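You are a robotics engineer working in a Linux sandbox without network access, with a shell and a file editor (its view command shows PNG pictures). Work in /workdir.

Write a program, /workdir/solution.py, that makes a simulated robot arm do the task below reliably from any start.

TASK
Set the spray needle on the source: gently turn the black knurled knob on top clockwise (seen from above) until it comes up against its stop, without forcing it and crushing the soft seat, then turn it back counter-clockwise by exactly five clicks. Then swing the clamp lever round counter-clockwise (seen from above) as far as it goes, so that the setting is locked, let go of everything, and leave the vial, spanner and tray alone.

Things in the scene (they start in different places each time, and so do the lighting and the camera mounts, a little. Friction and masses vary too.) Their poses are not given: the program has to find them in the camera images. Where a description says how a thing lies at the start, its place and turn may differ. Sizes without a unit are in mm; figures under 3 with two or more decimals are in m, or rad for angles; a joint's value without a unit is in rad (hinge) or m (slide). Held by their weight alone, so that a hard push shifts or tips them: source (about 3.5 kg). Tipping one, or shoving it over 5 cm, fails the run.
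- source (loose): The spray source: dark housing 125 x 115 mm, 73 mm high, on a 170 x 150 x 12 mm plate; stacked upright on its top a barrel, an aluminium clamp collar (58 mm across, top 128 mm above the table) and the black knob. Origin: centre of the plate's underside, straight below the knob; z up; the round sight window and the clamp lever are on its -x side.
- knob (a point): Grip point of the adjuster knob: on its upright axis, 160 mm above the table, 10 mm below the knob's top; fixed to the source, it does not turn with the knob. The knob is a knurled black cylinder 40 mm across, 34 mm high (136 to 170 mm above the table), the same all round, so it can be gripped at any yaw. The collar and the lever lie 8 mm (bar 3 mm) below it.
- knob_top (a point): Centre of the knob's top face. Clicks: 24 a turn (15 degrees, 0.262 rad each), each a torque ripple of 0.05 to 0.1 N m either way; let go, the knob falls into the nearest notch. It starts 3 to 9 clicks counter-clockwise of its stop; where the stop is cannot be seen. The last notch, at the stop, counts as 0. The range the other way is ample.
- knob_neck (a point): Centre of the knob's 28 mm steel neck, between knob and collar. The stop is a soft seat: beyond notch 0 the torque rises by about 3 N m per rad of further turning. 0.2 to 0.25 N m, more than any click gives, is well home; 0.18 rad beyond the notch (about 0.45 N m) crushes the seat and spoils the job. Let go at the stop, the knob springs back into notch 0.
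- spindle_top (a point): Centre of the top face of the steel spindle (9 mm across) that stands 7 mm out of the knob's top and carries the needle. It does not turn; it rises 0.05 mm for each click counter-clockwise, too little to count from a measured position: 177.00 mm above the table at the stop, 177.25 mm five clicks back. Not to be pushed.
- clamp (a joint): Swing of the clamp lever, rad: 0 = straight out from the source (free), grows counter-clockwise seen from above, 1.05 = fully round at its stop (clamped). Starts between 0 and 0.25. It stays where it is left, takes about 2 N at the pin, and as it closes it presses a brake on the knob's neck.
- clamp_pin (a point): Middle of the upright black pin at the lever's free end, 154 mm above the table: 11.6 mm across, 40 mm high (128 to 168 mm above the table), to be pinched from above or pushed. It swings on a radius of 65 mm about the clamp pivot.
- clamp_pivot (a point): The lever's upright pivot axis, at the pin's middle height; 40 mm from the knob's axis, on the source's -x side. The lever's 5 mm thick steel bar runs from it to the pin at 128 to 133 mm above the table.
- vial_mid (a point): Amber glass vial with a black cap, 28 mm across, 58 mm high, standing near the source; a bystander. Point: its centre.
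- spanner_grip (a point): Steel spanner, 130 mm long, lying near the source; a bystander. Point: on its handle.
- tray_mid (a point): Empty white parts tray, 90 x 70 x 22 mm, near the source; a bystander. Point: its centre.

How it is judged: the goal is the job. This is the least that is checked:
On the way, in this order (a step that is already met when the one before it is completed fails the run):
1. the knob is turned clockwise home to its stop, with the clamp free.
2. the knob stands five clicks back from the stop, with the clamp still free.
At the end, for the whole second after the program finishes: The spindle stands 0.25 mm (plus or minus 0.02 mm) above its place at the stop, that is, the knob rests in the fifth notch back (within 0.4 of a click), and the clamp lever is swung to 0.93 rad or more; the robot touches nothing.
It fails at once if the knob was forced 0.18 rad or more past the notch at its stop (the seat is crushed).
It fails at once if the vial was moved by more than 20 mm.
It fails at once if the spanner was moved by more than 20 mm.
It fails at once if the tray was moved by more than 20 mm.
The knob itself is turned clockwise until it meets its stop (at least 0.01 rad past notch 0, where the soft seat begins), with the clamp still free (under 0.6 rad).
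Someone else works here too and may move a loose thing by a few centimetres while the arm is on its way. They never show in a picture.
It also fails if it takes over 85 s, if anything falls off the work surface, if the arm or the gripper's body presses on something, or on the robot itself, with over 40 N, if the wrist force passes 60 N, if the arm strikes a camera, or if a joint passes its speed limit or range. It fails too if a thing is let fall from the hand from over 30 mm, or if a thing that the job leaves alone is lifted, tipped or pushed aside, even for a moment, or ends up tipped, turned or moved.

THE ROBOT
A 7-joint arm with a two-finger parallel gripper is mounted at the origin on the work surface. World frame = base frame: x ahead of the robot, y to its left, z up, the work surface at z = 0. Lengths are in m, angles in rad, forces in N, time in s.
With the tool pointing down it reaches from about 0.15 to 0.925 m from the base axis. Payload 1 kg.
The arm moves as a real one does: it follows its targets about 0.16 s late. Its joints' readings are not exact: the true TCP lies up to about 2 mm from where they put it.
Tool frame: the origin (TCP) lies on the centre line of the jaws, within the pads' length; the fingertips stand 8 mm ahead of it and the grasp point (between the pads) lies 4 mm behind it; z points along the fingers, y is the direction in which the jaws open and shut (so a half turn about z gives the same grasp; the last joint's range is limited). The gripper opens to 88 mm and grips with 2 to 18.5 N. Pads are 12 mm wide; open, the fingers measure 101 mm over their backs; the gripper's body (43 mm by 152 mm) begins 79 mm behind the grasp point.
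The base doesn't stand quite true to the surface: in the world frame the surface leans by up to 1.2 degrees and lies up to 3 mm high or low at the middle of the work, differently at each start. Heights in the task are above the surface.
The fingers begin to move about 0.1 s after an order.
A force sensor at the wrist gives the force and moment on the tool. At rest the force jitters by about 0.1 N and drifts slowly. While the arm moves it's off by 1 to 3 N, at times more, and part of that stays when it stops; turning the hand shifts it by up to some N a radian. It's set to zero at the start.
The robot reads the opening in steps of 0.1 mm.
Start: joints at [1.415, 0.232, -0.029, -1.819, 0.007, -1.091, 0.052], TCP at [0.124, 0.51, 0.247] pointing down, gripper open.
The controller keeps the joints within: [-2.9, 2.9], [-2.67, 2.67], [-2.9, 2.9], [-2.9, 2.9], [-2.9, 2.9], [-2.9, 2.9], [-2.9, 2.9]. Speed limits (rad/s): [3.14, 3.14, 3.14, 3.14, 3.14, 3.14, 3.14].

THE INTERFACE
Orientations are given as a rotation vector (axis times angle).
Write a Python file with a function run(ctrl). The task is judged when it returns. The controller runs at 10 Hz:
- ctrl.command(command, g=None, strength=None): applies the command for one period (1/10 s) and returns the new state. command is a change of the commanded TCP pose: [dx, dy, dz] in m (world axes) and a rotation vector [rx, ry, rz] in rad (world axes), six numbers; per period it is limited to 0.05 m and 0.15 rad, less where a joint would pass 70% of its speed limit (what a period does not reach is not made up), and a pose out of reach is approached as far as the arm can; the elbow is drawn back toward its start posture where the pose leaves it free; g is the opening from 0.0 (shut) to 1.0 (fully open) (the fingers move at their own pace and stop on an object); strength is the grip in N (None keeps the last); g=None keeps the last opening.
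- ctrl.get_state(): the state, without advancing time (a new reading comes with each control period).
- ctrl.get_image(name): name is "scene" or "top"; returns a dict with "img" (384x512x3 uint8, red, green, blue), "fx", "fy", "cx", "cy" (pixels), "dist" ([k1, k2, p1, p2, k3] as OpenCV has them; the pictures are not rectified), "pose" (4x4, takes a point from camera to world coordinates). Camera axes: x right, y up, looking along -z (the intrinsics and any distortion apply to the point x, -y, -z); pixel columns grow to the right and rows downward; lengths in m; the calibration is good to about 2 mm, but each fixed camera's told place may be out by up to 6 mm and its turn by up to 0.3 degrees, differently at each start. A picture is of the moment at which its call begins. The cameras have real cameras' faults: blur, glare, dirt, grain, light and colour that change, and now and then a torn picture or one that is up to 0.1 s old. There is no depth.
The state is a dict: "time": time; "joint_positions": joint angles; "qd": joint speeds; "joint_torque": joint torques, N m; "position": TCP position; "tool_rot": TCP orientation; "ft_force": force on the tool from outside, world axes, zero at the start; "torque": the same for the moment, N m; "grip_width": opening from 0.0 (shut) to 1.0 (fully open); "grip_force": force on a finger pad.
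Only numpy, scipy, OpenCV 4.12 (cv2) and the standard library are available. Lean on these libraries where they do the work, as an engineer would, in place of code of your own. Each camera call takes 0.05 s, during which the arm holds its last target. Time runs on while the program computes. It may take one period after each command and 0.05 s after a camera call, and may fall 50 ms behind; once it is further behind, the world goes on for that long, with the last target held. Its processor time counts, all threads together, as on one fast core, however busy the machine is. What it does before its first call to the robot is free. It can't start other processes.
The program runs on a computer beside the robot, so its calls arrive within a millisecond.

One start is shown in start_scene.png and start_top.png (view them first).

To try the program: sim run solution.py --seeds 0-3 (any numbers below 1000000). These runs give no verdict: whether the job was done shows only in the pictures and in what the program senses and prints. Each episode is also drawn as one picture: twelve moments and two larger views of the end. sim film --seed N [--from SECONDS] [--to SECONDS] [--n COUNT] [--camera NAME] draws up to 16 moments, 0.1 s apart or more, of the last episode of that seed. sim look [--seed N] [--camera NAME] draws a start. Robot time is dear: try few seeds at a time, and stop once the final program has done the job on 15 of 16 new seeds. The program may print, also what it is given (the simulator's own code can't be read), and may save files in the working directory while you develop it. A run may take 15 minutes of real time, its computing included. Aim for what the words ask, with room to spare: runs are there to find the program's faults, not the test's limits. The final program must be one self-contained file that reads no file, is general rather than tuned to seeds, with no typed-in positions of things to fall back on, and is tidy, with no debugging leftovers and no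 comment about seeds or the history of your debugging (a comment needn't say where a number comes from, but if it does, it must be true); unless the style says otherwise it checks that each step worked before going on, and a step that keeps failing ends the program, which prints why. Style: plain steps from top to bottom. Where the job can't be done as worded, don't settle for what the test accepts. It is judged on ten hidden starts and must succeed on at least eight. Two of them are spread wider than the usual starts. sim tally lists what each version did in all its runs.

View /workdir/start_scene.png

View /workdir/start_top.png

```bash
cd /workdir; ls -la; sim --help; sim run --help; sim look --help; sim film --help; nproc; python3 -V; python3 -c "import matplotlib"
```

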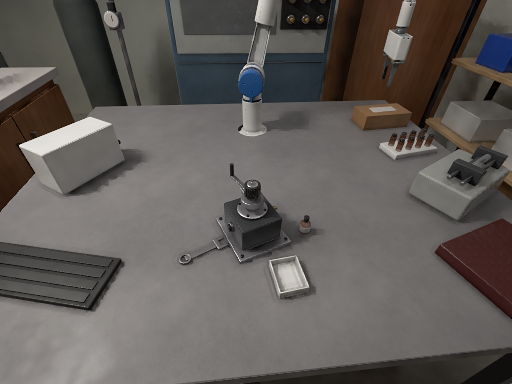

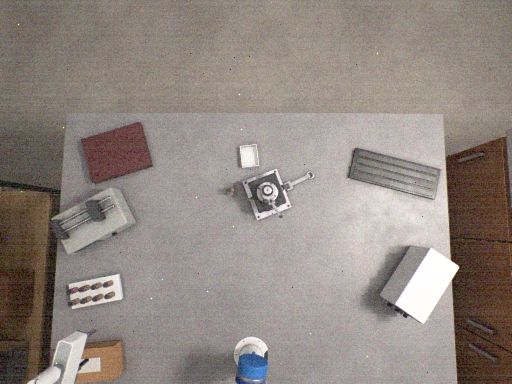

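```text
total 580
drwxr-xr-x  3 agent agent   4096 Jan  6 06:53 .
drwxr-xr-x 23 root  root    4096 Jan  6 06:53 ..
drwxr-xr-x  2 agent agent   4096 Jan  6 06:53 pics
-rw-r--r--  1 agent agent 202131 Jan  1  1970 start_scene.png
-rw-r--r--  1 agent agent 376633 Jan  1  1970 start_top.png
usage: sim [-h] {run,look,film,tally} ...

positional arguments:
  {run,look,film,tally}

options:
  -h, --help            show this help message and exit
usage: sim run [-h] [--seeds SEEDS] [--film] program

positional arguments:
  program

options:
  -h, --help     show this help message and exit
  --seeds SEEDS
  --film
usage: sim look [-h] [--seed SEED] [--camera CAMERA]

options:
  -h, --help       show this help message and exit
  --seed SEED
  --camera CAMERA
usage: sim film [-h] [--seed SEED] [--from START] [--to STOP] [--n N]
                [--camera CAMERA]

options:
  -h, --help       show this help message and exit
  --seed SEED
  --from START
  --to STOP
  --n N
  --camera CAMERA
4
Python 3.13.15
Traceback (most recent call last):
  File "<string>", line 1, in <module>
    import matplotlib
ModuleNotFoundError: No module named 'matplotlib'
```

```bash
cd /workdir; mkdir -p dev; cat > dev/probe.py <<'E'
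import numpy as np, pickle, time, os
def run(ctrl):
    s=ctrl.get_state(); 
    d={'state':s,'scene':[],'top':[]}
    for i in range(6):
        for n in ('scene','top'):
            d[n].append(ctrl.get_image(n))
    k=0
    while os.path.exists(f'/workdir/dev/p{k}.pkl'): k+=1
    pickle.dump(d,open(f'/workdir/dev/p{k}.pkl','wb'))
    np.set_printoptions(precision=4,suppress=True)
    print(k,s)
    for n in ('scene','top'):
        print({a:b for a,b in d[n][0].items() if a!='img'})
E
sim run dev/probe.py --seeds 0-1; ls . dev pics; sim tally
```

```text
seed 0: ran (1.9 s)
  peaks (forces smoothed over 0.04 s; joint_speed as a share of its limit): {'wrist_N': 0.01, 'joint_speed': 0.0}
  printed:
    1 {'time': 0.0, 'joint_positions': array([ 1.4155,  0.2322, -0.0286, -1.8203,  0.0076, -1.0907,  0.0521]), 'qd': array([-0.0005, -0.0002, -0.0007, -0.    ,  0.0004, -0.    , -0.0004]), 'joint_torque': array([ -0.0262, -11.135 ,  -0.3919,   5.795 ,  -0.2257,   0.0122,
             0.0207]), 'position': array([0.124 , 0.5097, 0.2458]), 'tool_rot': array([ 2.4695,  1.9405, -0.0019]), 'ft_force': array([0., 0., 0.]), 'torque': array([-0.0035, -0.0023, -0.0053]), 'grip_force': 0.0, 'grip_width': 1.0005447117566952}
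    {'fx': 269.36888888888893, 'fy': 269.36888888888893, 'cx': 255.5, 'cy': 191.5, 'dist': array([ 0.003 , -0.0001,  0.    ,  0.    ,  0.    ]), 'pose': array([[ 0.1217, -0.6482,  0.7517,  1.1261],
           [ 0.9924,  0.0667, -0.1031, -0.1013],
           [ 0.0166,  0.7586,  0.6514,  0.5738],
           [ 0.    ,  0.    ,  0.    ,  1.    ]])}
    {'fx': 312.04, 'fy': 311.72800000000007, 'cx': 257.044, 'cy': 192.276, 'dist': array([-0.0533,  0.0613,  0.0001,  0.0002, -0.0203]), 'pose': array([[-0.0074,  0.996 , -0.0894,  0.5131],
           [-0.9999, -0.0081, -0.0083, -0.0529],
           [-0.009 ,  0.0894,  0.996 ,  1.263 ],
           [ 0.    ,  0.    ,  0.    ,  1.    ]])}
seed 1: ran (1.9 s)
  peaks (forces smoothed over 0.04 s; joint_speed as a share of its limit): {'wrist_N': 0.01, 'joint_speed': 0.0}
  printed:
    0 {'time': 0.0, 'joint_positions': array([ 1.4155,  0.2315, -0.0286, -1.8203,  0.0076, -1.091 ,  0.0521]), 'qd': array([-0.0004, -0.0002,  0.0009,  0.0003,  0.0001,  0.0013,  0.0007]), 'joint_torque': array([ -0.2061, -13.1249,  -0.4499,   5.8827,  -0.2201,   0.0406,
             0.0204]), 'position': array([0.124 , 0.5096, 0.2461]), 'tool_rot': array([ 2.4697,  1.9407, -0.0016]), 'ft_force': array([0., 0., 0.]), 'torque': array([ 0.0052, -0.012 ,  0.0035]), 'grip_force': 0.0, 'grip_width': 1.0005447117566952}
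    {'fx': 269.36888888888893, 'fy': 269.36888888888893, 'cx': 255.5, 'cy': 191.5, 'dist': array([ 0.003 , -0.0001,  0.    ,  0.    ,  0.    ]), 'pose': array([[ 0.1769, -0.5974,  0.7822,  1.1374],
           [ 0.9842,  0.1041, -0.1431, -0.1158],
           [ 0.0041,  0.7951,  0.6064,  0.5249],
           [ 0.    ,  0.    ,  0.    ,  1.    ]])}
    {'fx': 312.04, 'fy': 311.72800000000007, 'cx': 257.044, 'cy': 192.276, 'dist': array([-0.0533,  0.0613,  0.0001,  0.0002, -0.0203]), 'pose': array([[-0.0201,  0.9964, -0.0829,  0.5164],
           [-0.9998, -0.0202,  0.0004, -0.0268],
           [-0.0013,  0.0829,  0.9966,  1.2831],
           [ 0.    ,  0.    ,  0.    ,  1.    ]])}
2 run
.:
dev
pics
start_scene.png
start_top.png

dev:
p0.pkl
p1.pkl
probe.py

pics:
version 1, dev/probe.py: 2 runs, on seeds 0-1; peak wrist force 0 N, highest fall 0 mm, largest shift of a thing to be left alone 0 mm
The program as it stands hasn't run.
```

```bash
cd /workdir; cat > dev/v.py <<'E'
import pickle,cv2,numpy as np,sys
rows=[]
for k in (0,1):
    d=pickle.load(open(f'dev/p{k}.pkl','rb'))
    r=[]
    for n in ('scene','top'):
        st=np.array([i['img'] for i in d[n]])
        r.append(np.median(st,0).astype(np.uint8))
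    rows.append(np.hstack(r))
cv2.imwrite('dev/o.png',cv2.resize(np.vstack(rows)[...,::-1],None,fx=1.6,fy=1.6,interpolation=cv2.INTER_CUBIC))
E
python3 dev/v.py; for s in 2 3 4 5 6 7; do sim look --seed $s; done; ls pics
```

View /workdir/dev/o.png

```text
picture: /workdir/pics/look_1.png
picture: /workdir/pics/look_2.png
picture: /workdir/pics/look_3.png
picture: /workdir/pics/look_4.png
picture: /workdir/pics/look_5.png
picture: /workdir/pics/look_6.png
look_1.png
look_2.png
look_3.png
look_4.png
look_5.png
look_6.png
```

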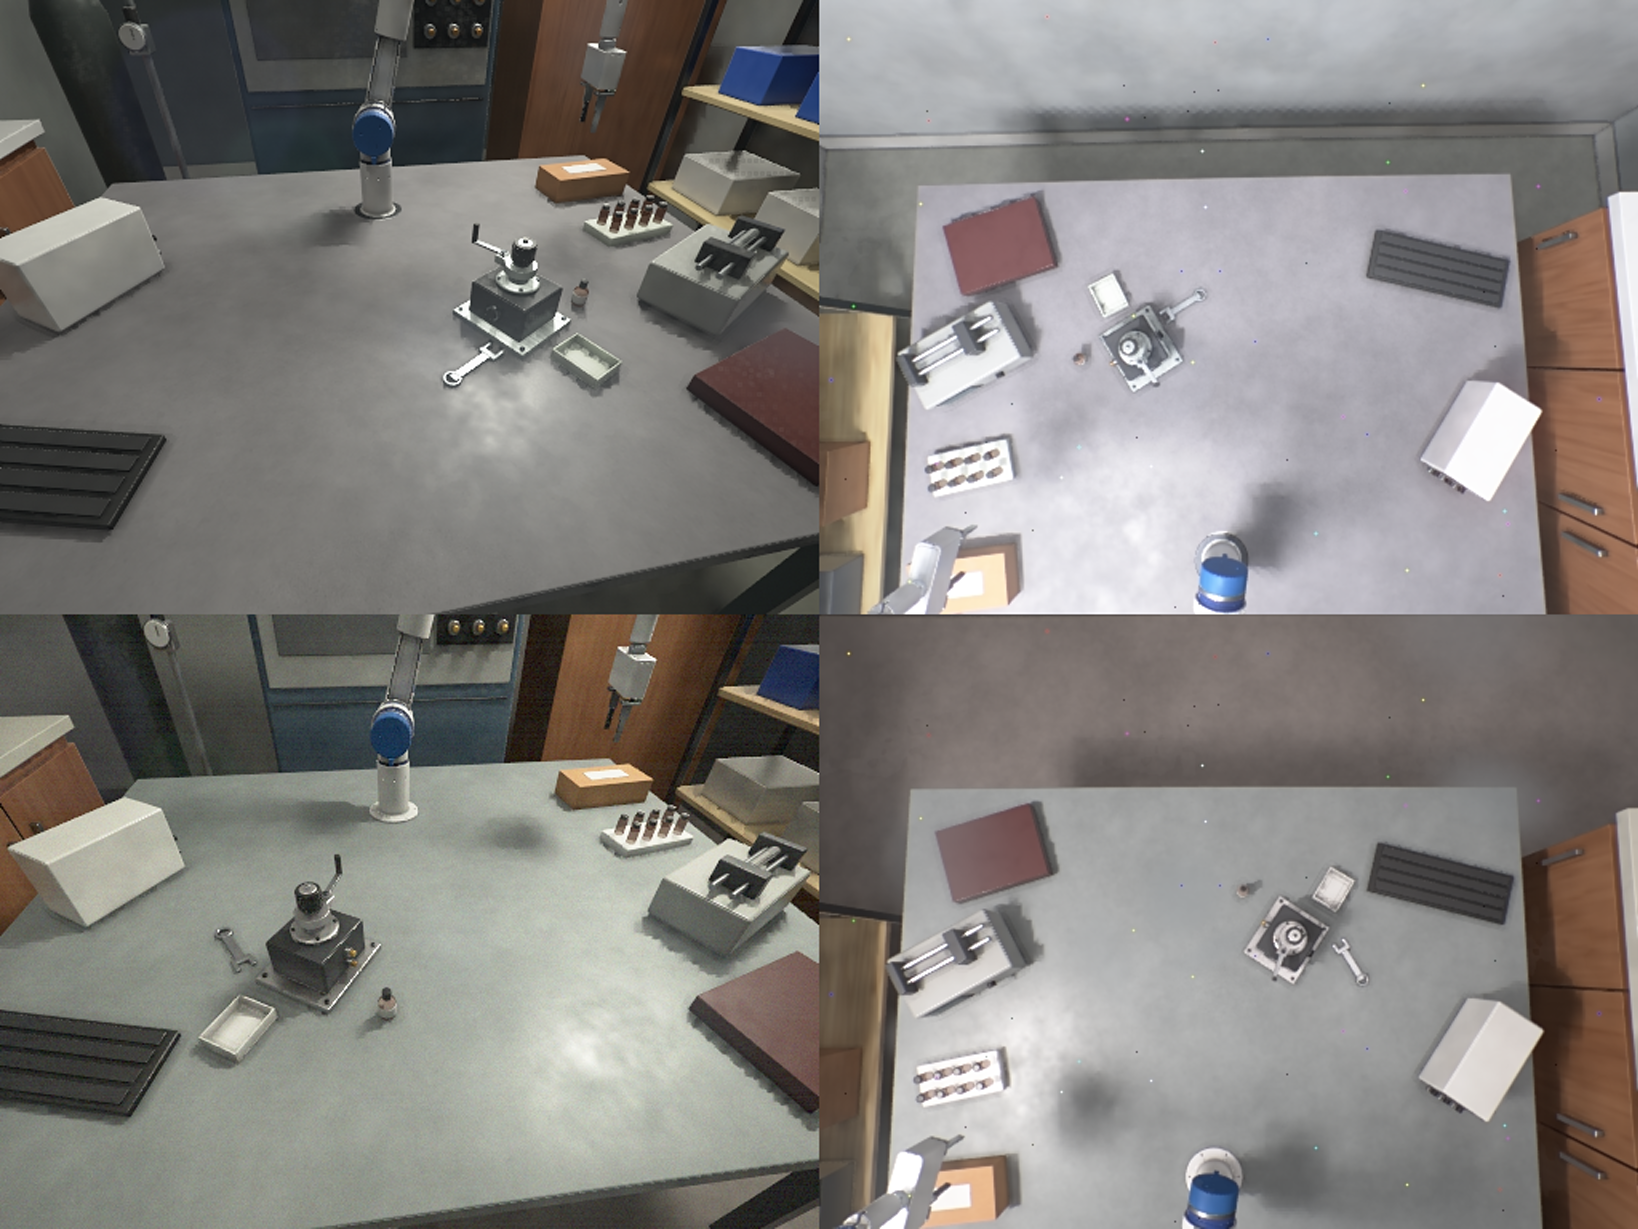

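```bash
cd /workdir; cat > dev/v.py <<'E'
import pickle,cv2,numpy as np,sys
rows=[]
C={(0,'scene'):(320,185),(0,'top'):(200,217),(1,'scene'):(200,200),(1,'top'):(293,203)}
for k in (0,1):
    d=pickle.load(open(f'dev/p{k}.pkl','rb'))
    r=[]
    for n in ('scene','top'):
        st=np.array([i['img'] for i in d[n]])
        m=np.median(st,0).astype(np.uint8); x,y=C[k,n]; h=56 if n=='scene' else 40
        r.append(cv2.resize(m[y-h:y+h,x-h:x+h],(700,700),interpolation=cv2.INTER_CUBIC))
    rows.append(np.hstack(r))
cv2.imwrite('dev/o.png',np.vstack(rows)[...,::-1])
ims=[cv2.imread(f'pics/look_{i}.png') for i in range(1,7)]
print(ims[0].shape)
cv2.imwrite('dev/o2.png',np.vstack([np.hstack(ims[i:i+2]) for i in (0,2,4)]))
E
python3 dev/v.py
```

View /workdir/dev/o.png

View /workdir/dev/o2.png

```text
(384, 512, 3)
```

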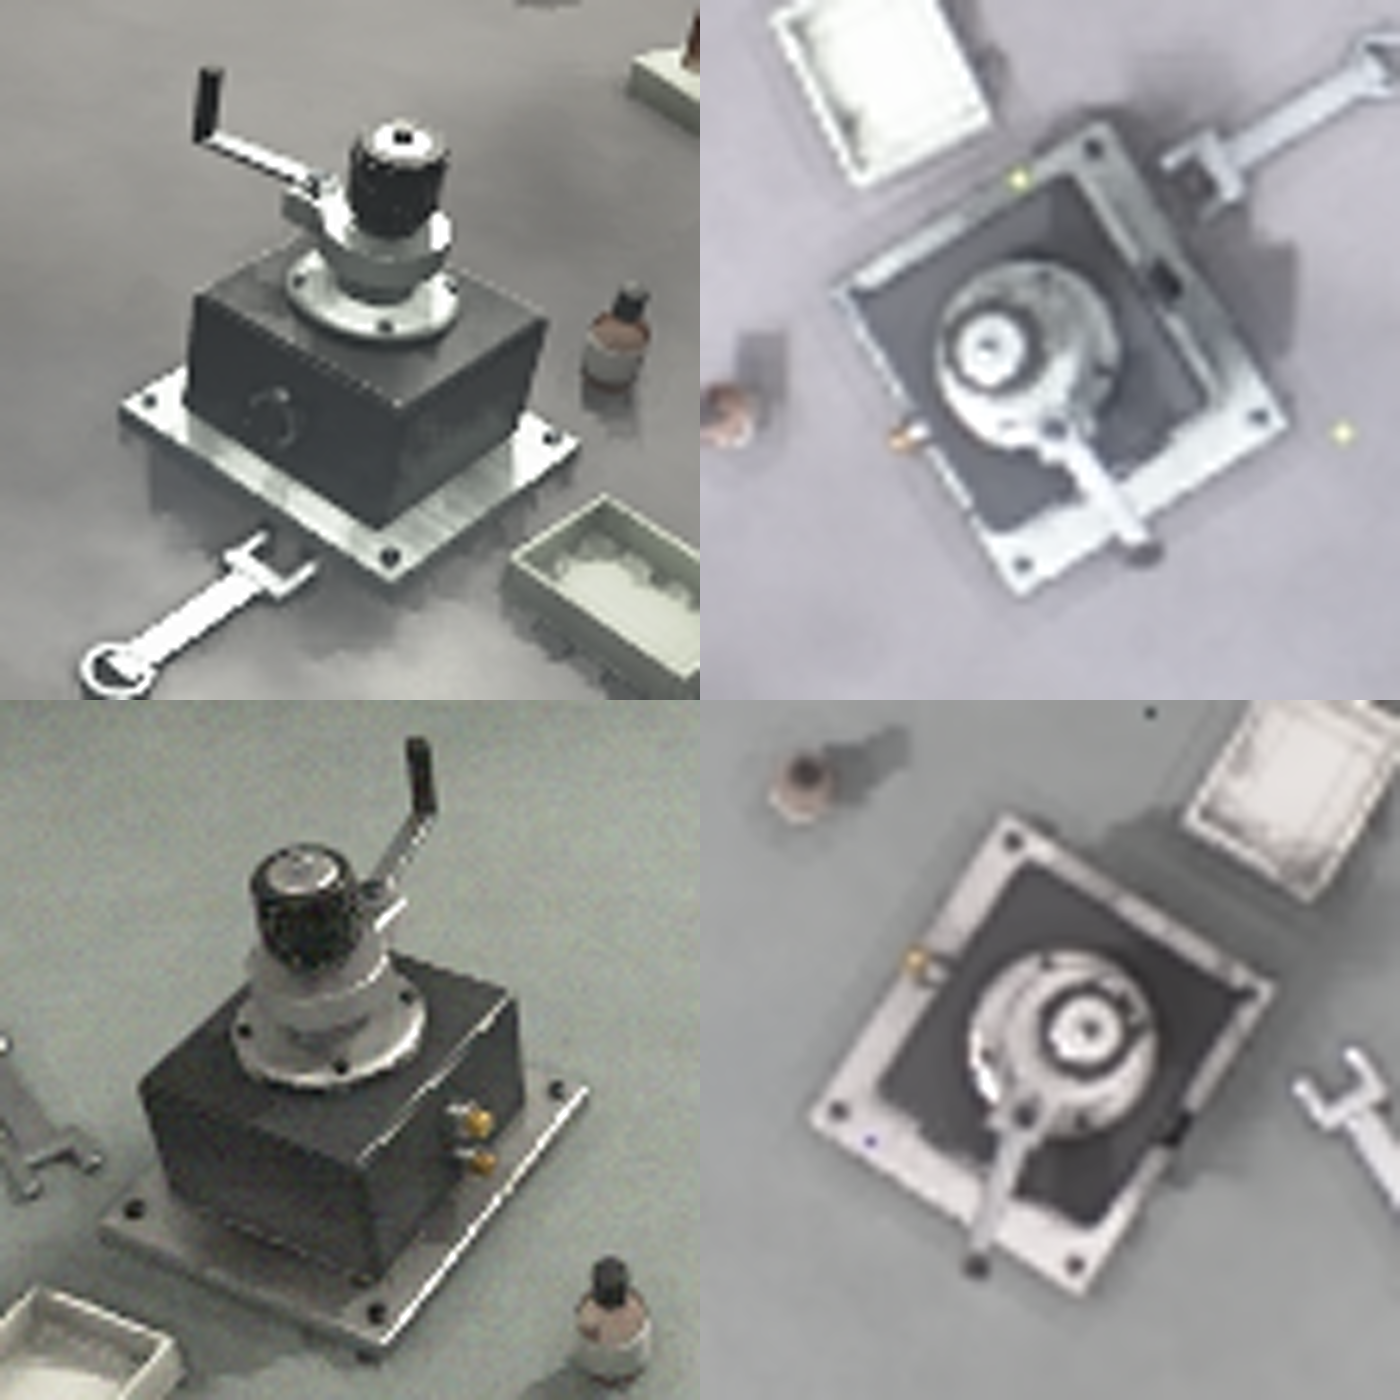

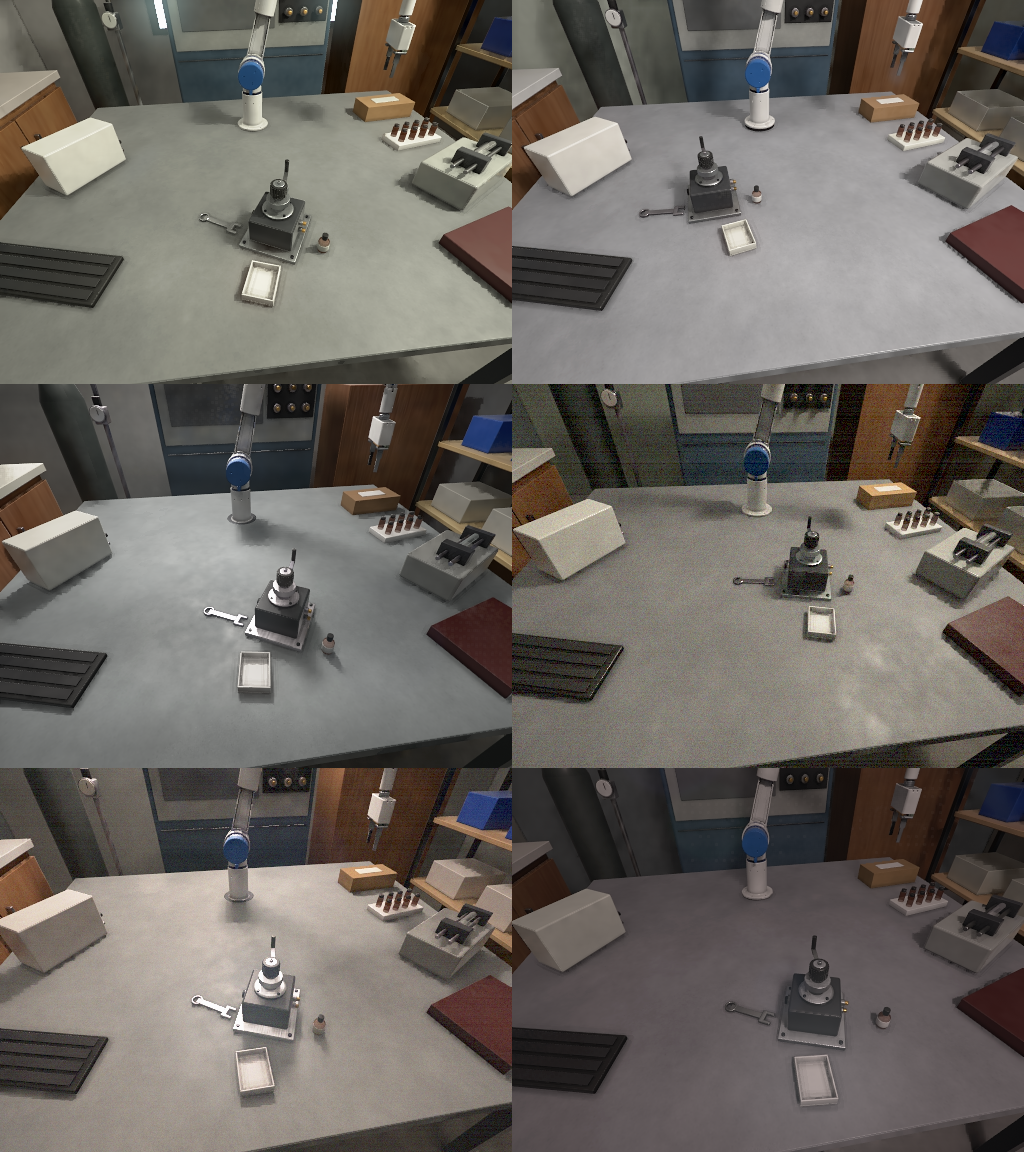

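```bash
cd /workdir; cat > dev/vis.py <<'E'
import cv2
import numpy as np
from scipy.optimize import minimize

cv2.setNumThreads(1)

# The source, in m and rad.
HOUSING_TOP = 0.085
KNOB_RADIUS = 0.020
PIVOT_OFFSET = 0.040
LEVER_LENGTH = 0.065
LEVER_STOP = 1.05
CLICK = 2 * np.pi / 24


class Failed(Exception):
    """A step of the job did not work."""


def unit(angle):
    return np.array([np.cos(angle), np.sin(angle)])


def wrap(angle, period=2 * np.pi):
    return (angle + period / 2) % period - period / 2


def pivot_of(pose):
    return pose[:2] - PIVOT_OFFSET * unit(pose[2])


def pin_of(pose, lever):
    return pivot_of(pose) - LEVER_LENGTH * unit(pose[2] + lever)


# ---------------------------------------------------------------- seeing

CIRCLE = unit(np.linspace(0, 2 * np.pi, 20, endpoint=False)).T
SQUARE = np.array([[1, 1], [-1, 1], [-1, -1], [1, -1]]) / 2


def prism(outline, bottom, top):
    return np.vstack([np.c_[outline, np.full(len(outline), z)] for z in (bottom, top)])


# Convex parts from the bottom up, each with its shade (0 dark, 255 light).
PARTS = [
    (prism(SQUARE * [0.170, 0.150], 0.000, 0.012), 255),    # plate
    (prism(SQUARE * [0.125, 0.115], 0.012, 0.085), 40),     # housing
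    (prism(CIRCLE * 0.040, 0.085, 0.091), 255),             # flange of the barrel
    (prism(CIRCLE * 0.029, 0.110, 0.128), 255),             # collar
    (prism(CIRCLE * 0.020, 0.136, 0.170), 0),               # knob
    (prism(CIRCLE * 0.013, 0.170, 0.171), 255),             # cap of the knob
]
CORNERS = np.vstack([corners for corners, _ in PARTS])
SPLITS = np.cumsum([len(corners) for corners, _ in PARTS])[:-1]


class View:
    """One camera's picture, as lightness from 0 (dark) to 1 (the table or lighter)."""

    def __init__(self, shots):
        shot = shots[0]
        self.place = shot["pose"][:3, 3]
        self.axes = shot["pose"][:3, :3] * [1, -1, -1]
        self.matrix = np.array([[shot["fx"], 0, shot["cx"]], [0, shot["fy"], shot["cy"]], [0, 0, 1]])
        grey = np.median([cv2.cvtColor(s["img"], cv2.COLOR_RGB2GRAY) for s in shots], axis=0)
        grey = cv2.undistort(grey.astype(np.float32), self.matrix, np.asarray(shot["dist"], float))
        small = cv2.resize(grey, None, fx=0.25, fy=0.25, interpolation=cv2.INTER_AREA)
        table = cv2.resize(cv2.medianBlur(small.astype(np.uint8), 41), grey.shape[::-1])
        self.light = np.clip(grey / np.maximum(table, 10), 0, 1).astype(np.float32)

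    def project(self, points):
        rays = (points - self.place) @ self.axes @ self.matrix.T
        return rays[..., :2] / rays[..., 2:]

    def on_plane(self, pixel, height):
        ray = self.axes @ np.linalg.solve(self.matrix, [*pixel, 1])
        return (self.place + ray * (height - self.place[2]) / ray[2])[:2]

    def draw(self, pose, zoom):
        """The source as it would look at pose = (x, y, yaw), and the drawing's corner pixel."""
        c, s = unit(pose[2])
        pixels = self.project(CORNERS @ [[c, s, 0], [-s, c, 0], [0, 0, 1]] + [pose[0], pose[1], 0])
        corner = np.floor(pixels.min(0)).astype(int) - 2
        size = np.ceil(pixels.max(0)).astype(int) + 3 - corner
        canvas = np.full(size[::-1] * zoom, 235, np.uint8)
        fixed = np.round(((pixels - corner + 0.5) * zoom - 0.5) * 16).astype(np.int32)
        for outline, (_, shade) in zip(np.split(fixed, SPLITS), PARTS):
            cv2.fillConvexPoly(canvas, cv2.convexHull(outline), shade, cv2.LINE_8, 4)
        drawing = cv2.resize(canvas, tuple(size), interpolation=cv2.INTER_AREA)
        return drawing.astype(np.float32), corner

    def match(self, pose, reach, zoom=1):
        """Slide the drawing up to reach pixels; the best correlation and its pose."""
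        drawing, corner = self.draw(pose, zoom)
        low = np.maximum(corner - reach, 0)
        high = np.maximum(corner + drawing.shape[::-1] + reach, 0)
        window = self.light[low[1]:high[1], low[0]:high[0]]
        if np.any(np.less(window.shape, drawing.shape)):
            return -1.0, pose
        _, score, _, at = cv2.minMaxLoc(cv2.matchTemplate(window, drawing, cv2.TM_CCOEFF_NORMED))
        centre = self.project(np.array([pose[0], pose[1], HOUSING_TOP])) + low + at - corner
        return score, np.array([*self.on_plane(centre, HOUSING_TOP), pose[2]])

    def fit(self, pose, reach, turns):
        """Search round pose, then refine to a part of a pixel; the correlation and the pose."""
        _, pose = max((self.match(pose + [0, 0, t], reach) for t in turns), key=lambda m: m[0])
        simplex = pose + np.vstack([np.zeros(3), np.diag([0.003, 0.003, 0.06])])
        best = minimize(lambda p: -self.match(p, 0, 4)[0], pose, method="Nelder-Mead",
                        options={"initial_simplex": simplex, "xatol": 1e-3, "fatol": 2e-4, "maxfev": 100})
        return -best.fun, best.x

    def pin_contrast(self, xy):
        """How much darker an upright pin at each of the places xy is than both its sides."""
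        heights = np.linspace(0.140, 0.166, 8)
        pixels = self.project(np.array([[[*p, z] for z in heights] for p in xy]))
        beside = 0.011 * self.matrix[0, 0] / np.linalg.norm(self.place - [*xy[0], 0.15])
        along = pixels[:, -1:] - pixels[:, :1]
        across = along[..., ::-1] * [1, -1] / np.linalg.norm(along, axis=2, keepdims=True) * beside
        smooth = cv2.GaussianBlur(self.light, (0, 0), 1.0)
        left, middle, right = (cv2.remap(smooth, (pixels + k * across).astype(np.float32), None, cv2.INTER_LINEAR).mean(1)
                               for k in (-1, 0, 1))
        return (left + right) / 2 - middle - abs(left - right) / 4


def search_table(top, scene):
    """The source's pose as each camera sees it (yaw up to quarter turns), from a search of the whole reach."""
    found = [max((top.match(np.array([x, y, yaw]), 22) for yaw in np.radians(range(0, 90, 15))), key=lambda m: m[0])
             for x in np.arange(0.25, 0.9, 0.12) for y in np.arange(-0.48, 0.5, 0.12)]
    found.sort(key=lambda m: -m[0])
    _, pose = max(found[:6], key=lambda m: m[0] + scene.match(m[1], 10)[0])
    return pose, found
E
cat > dev/t.py <<'E'
import sys,pickle,time; sys.path.insert(0,'dev')
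from vis import *
np.set_printoptions(precision=4,suppress=True)
rows=[]
for k in (0,1):
    d=pickle.load(open(f'dev/p{k}.pkl','rb'))
    t=time.process_time()
    top,scene=View(d['top'][:5]),View(d['scene'][:5]); print(time.process_time()-t)
    pose,found=search_table(top,scene); print(time.process_time()-t,pose,[round(f[0],2) for f in found[:8]])
    r=[]
    for v,n in ((scene,'scene'),(top,'top')):
        for q in (0,np.pi/2):
            print(n,q,v.fit(pose+[0,0,q],10,np.radians([-10,-5,0,5,10])),time.process_time()-t)
        sc,p=max((v.fit(pose+[0,0,q],10,np.radians([-10,-5,0,5,10])) for q in (0,np.pi/2)),key=lambda m:m[0])
        if n=='scene':
            for q in range(4):
                L=np.arange(-.15,.4,.01); c=v.pin_contrast([pin_of(p+[0,0,q*np.pi/2],l) for l in L]); print(q,L[c.argmax()],c.max())
        dr,co=v.draw(p,4); h,w=dr.shape; m=max(h,w)+10; co=co-5;Z=700/m
        im=cv2.undistort(np.median([i['img'] for i in d[n]],0).astype(np.uint8),v.matrix,d[n][0]['dist'])
        im=cv2.resize(im[co[1]:co[1]+m,co[0]:co[0]+m,::-1],(700,700),interpolation=cv2.INTER_CUBIC)
        c,s=unit(p[2])
        for pts,_ in PARTS:
            px=(v.project(pts@[[c,s,0],[-s,c,0],[0,0,1]]+[p[0],p[1],0])-co+.5)*Z-.5
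            cv2.polylines(im,[cv2.convexHull(px.astype(np.int32))],True,(0,0,255),1)
        r.append(im)
    rows.append(np.hstack(r))
cv2.imwrite('dev/o.png',np.vstack(rows))
E
python3 dev/t.py
```

View /workdir/dev/o.png

```text
0.0639010550000001
2.5480004849999998 [0.5247 0.2019 0.5236] [0.6, 0.59, 0.52, 0.51, 0.5, 0.5, 0.5, 0.49]
scene 0 (np.float64(0.6485766768455505), array([0.5275, 0.197 , 0.5849])) 3.02457793
scene 1.5707963267948966 (np.float64(0.6473996639251709), array([0.5281, 0.1988, 2.1637])) 3.441586575
0 0.040000000000000174 0.45664674
1 0.26000000000000034 0.0822539
2 0.39000000000000046 -0.015521273
3 0.08000000000000021 0.0
top 0 (np.float64(0.5822225213050842), array([0.527 , 0.2038, 0.5487])) 4.88135759
top 1.5707963267948966 (np.float64(0.5744161009788513), array([0.5274, 0.2045, 2.1333])) 5.164408237
0.04720652200000153
2.512567047000001 [ 0.5791 -0.1837  1.0472] [0.63, 0.62, 0.6, 0.59, 0.59, 0.53, 0.52, 0.51]
scene 0 (np.float64(0.6991724967956543), array([ 0.5691, -0.1855,  1.1602])) 2.8426557590000012
scene 1.5707963267948966 (np.float64(0.7208955883979797), array([ 0.5699, -0.1858,  2.6204])) 3.3583575850000003
0 0.09000000000000022 0.018919818
1 0.26000000000000034 0.00060239434
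2 0.13000000000000025 0.6229456
3 -0.13999999999999999 0.0
top 0 (np.float64(0.6948878765106201), array([ 0.5823, -0.1825,  0.9973])) 4.636414439000001
top 1.5707963267948966 (np.float64(0.7417278289794922), array([ 0.5814, -0.1817,  2.5682])) 5.0156343790000015
```

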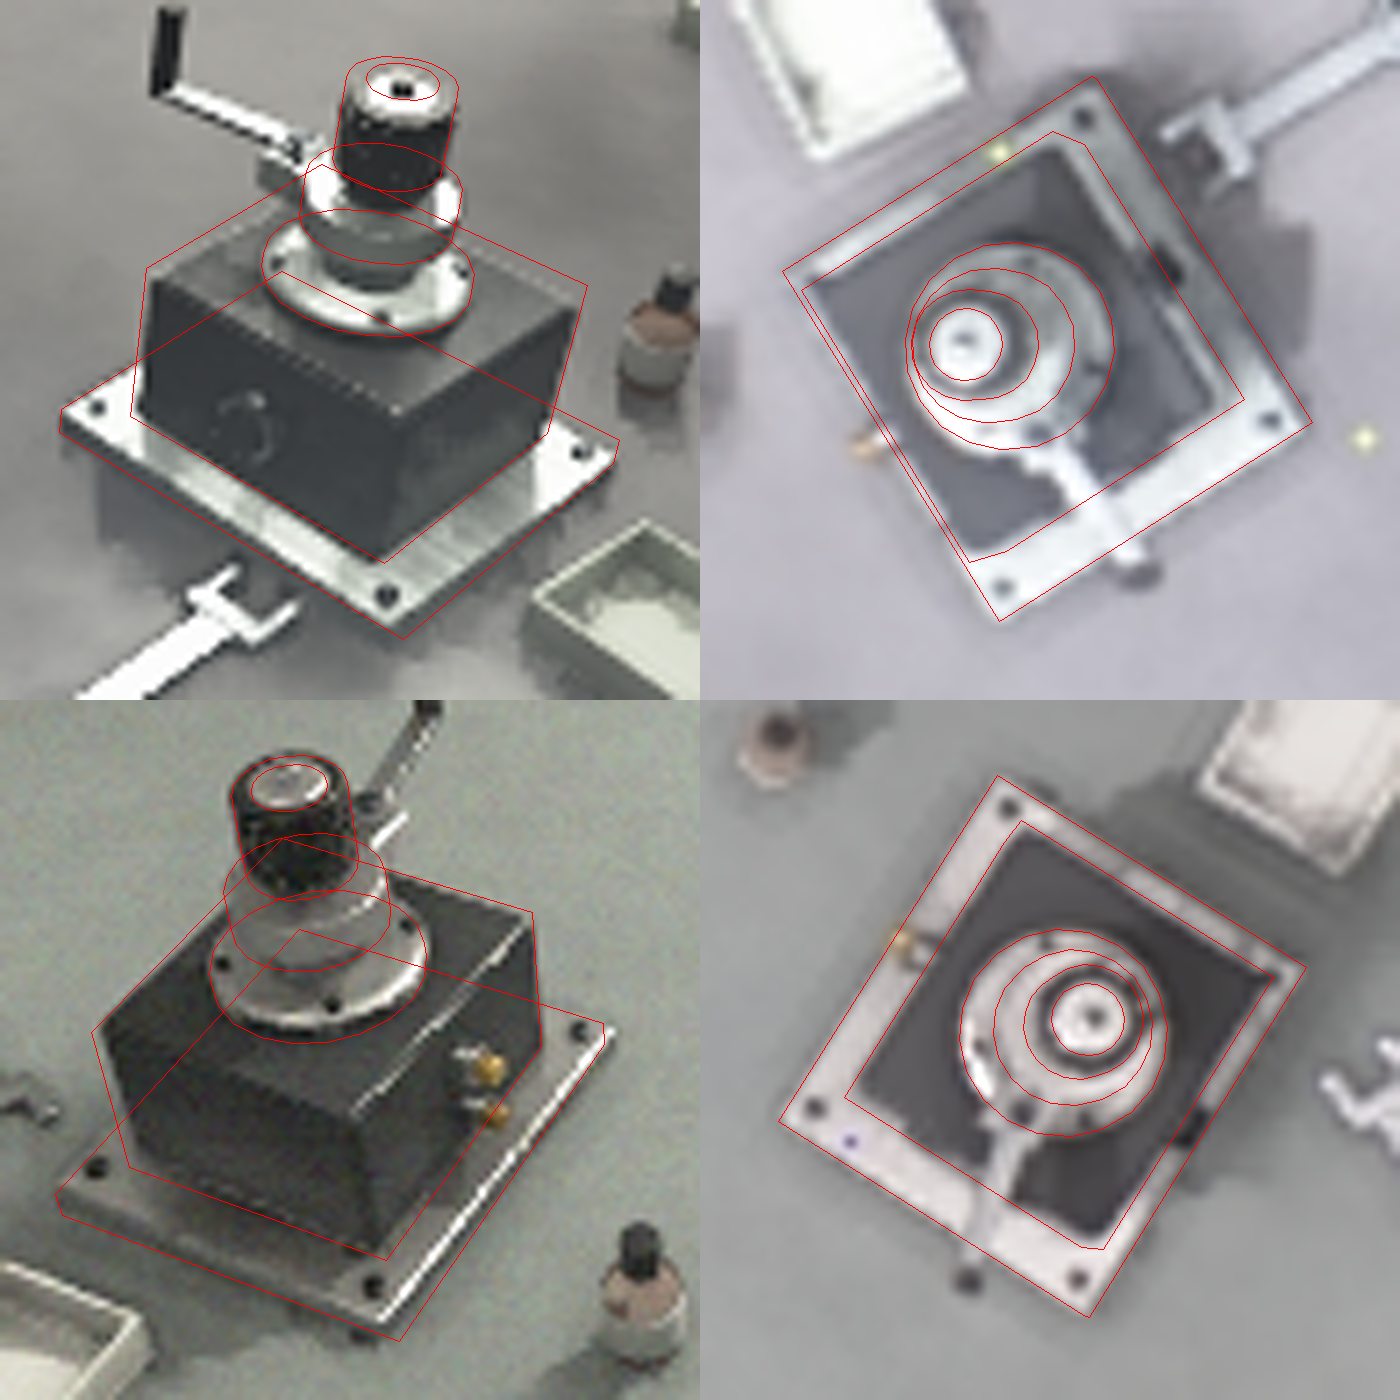

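```bash
cd /workdir; python3 - <<'E'
import re
s=open('dev/vis.py').read()
a=s.index('class View:'); b=s.index('    def project')
s=s[:a]+'''def gradient(image):
    return np.dstack([cv2.Sobel(image, cv2.CV_32F, 1, 0), cv2.Sobel(image, cv2.CV_32F, 0, 1)]) / 8


class View:
    """One camera's rectified picture, as log brightness and as edges of nearly even strength."""

    def __init__(self, shots):
        shot = shots[0]
        self.place = shot["pose"][:3, 3]
        self.axes = shot["pose"][:3, :3] * [1, -1, -1]
        self.matrix = np.array([[shot["fx"], 0, shot["cx"]], [0, shot["fy"], shot["cy"]], [0, 0, 1]])
        grey = np.median([cv2.cvtColor(s["img"], cv2.COLOR_RGB2GRAY) for s in shots], axis=0)
        grey = cv2.undistort(grey.astype(np.float32), self.matrix, np.asarray(shot["dist"], float))
        self.light = np.log(grey / np.median(grey[150:]) + 0.3).astype(np.float32)
        edges = gradient(self.light)
        self.edges = edges / np.sqrt((edges ** 2).sum(2, keepdims=True) + 0.08 ** 2)

'''+s[b:]
s=s.replace("235, np.uint8","200, np.uint8")
s=s.replace("return drawing.astype(np.float32), corner","return gradient(drawing), corner")
s=s.replace("drawing.shape[::-1]","drawing.shape[1::-1]").replace("window = self.light[","window = self.edges[")
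s=s.replace("_, score, _, at = cv2.minMaxLoc(cv2.matchTemplate(window, drawing, cv2.TM_CCOEFF_NORMED))",
"""drawing /= np.linalg.norm(drawing, axis=2).sum()
        if reach == 0:
            return float(np.vdot(window, drawing)), pose
        _, score, _, at = cv2.minMaxLoc(cv2.matchTemplate(window, drawing, cv2.TM_CCORR))""")
open('dev/vis.py','w').write(s)
E
sed -i 's/h,w=dr.shape;/h,w=dr.shape[:2];/' dev/t.py; python3 dev/t.py; python3 -m cProfile -s tottime dev/t.py | grep -A12 tottime
```

View /workdir/dev/o.png

```text
0.09645593299999988
4.766009475 [0.5247 0.2019 0.5236] [0.39, 0.37, 0.35, 0.27, 0.25, 0.24, 0.19, 0.18]
scene 0 (np.float64(0.4807527959346771), array([0.5263, 0.1974, 0.5739])) 4.931037171
scene 1.5707963267948966 (np.float64(0.45599257946014404), array([0.5282, 0.1984, 2.1545])) 5.061416722
0 0.06000000000000019 0.6373884
1 0.27000000000000035 0.110907406
2 0.39000000000000046 -0.010834992
3 -0.15 -0.0055689067
top 0 (np.float64(0.531043291091919), array([0.5265, 0.2036, 0.5292])) 5.5956145809999995
top 1.5707963267948966 (np.float64(0.4262448847293854), array([0.5274, 0.2045, 2.1193])) 5.709511244
0.07861596900000034
4.795600805000001 [ 0.5802 -0.179   0.7854] [0.44, 0.44, 0.25, 0.24, 0.23, 0.21, 0.2, 0.19]
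scene 0 (np.float64(0.4455235004425049), array([ 0.5655, -0.1862,  1.0749])) 4.964743654000001
scene 1.5707963267948966 (np.float64(0.509817361831665), array([ 0.5663, -0.1862,  2.5568])) 5.130136058
0 0.16000000000000028 -0.0069310367
1 0.39000000000000046 -0.013042375
2 0.23000000000000034 0.7131911
3 0.20000000000000032 0.0033446476
top 0 (np.float64(0.5125731825828552), array([ 0.582 , -0.1822,  0.8579])) 5.681185814000001
top 1.5707963267948966 (np.float64(0.7094386219978333), array([ 0.5819, -0.1816,  2.5663])) 5.787801636000001
   ncalls  tottime  percall  cumtime  percall filename:lineno(function)
      740    9.160    0.012    9.160    0.012 {matchTemplate}
    10312    0.568    0.000    0.568    0.000 {method 'reduce' of 'numpy.ufunc' objects}
     1828    0.277    0.000    1.327    0.001 vis.py:85(draw)
       12    0.270    0.023    0.270    0.023 {method 'partition' of 'numpy.ndarray' objects}
     1824    0.232    0.000   11.528    0.006 vis.py:98(match)
     1832    0.163    0.000    0.163    0.000 {resize}
     2600    0.150    0.000    0.150    0.000 vis.py:77(project)
     3664    0.145    0.000    0.145    0.000 {Sobel}
        1    0.138    0.138    0.138    0.138 {imwrite}
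      488    0.129    0.000    0.129    0.000 {built-in method marshal.loads}
    88/85    0.124    0.001    0.131    0.002 {built-in method _imp.create_dynamic}
    10968    0.083    0.000    0.083    0.000 {fillConvexPoly}
```

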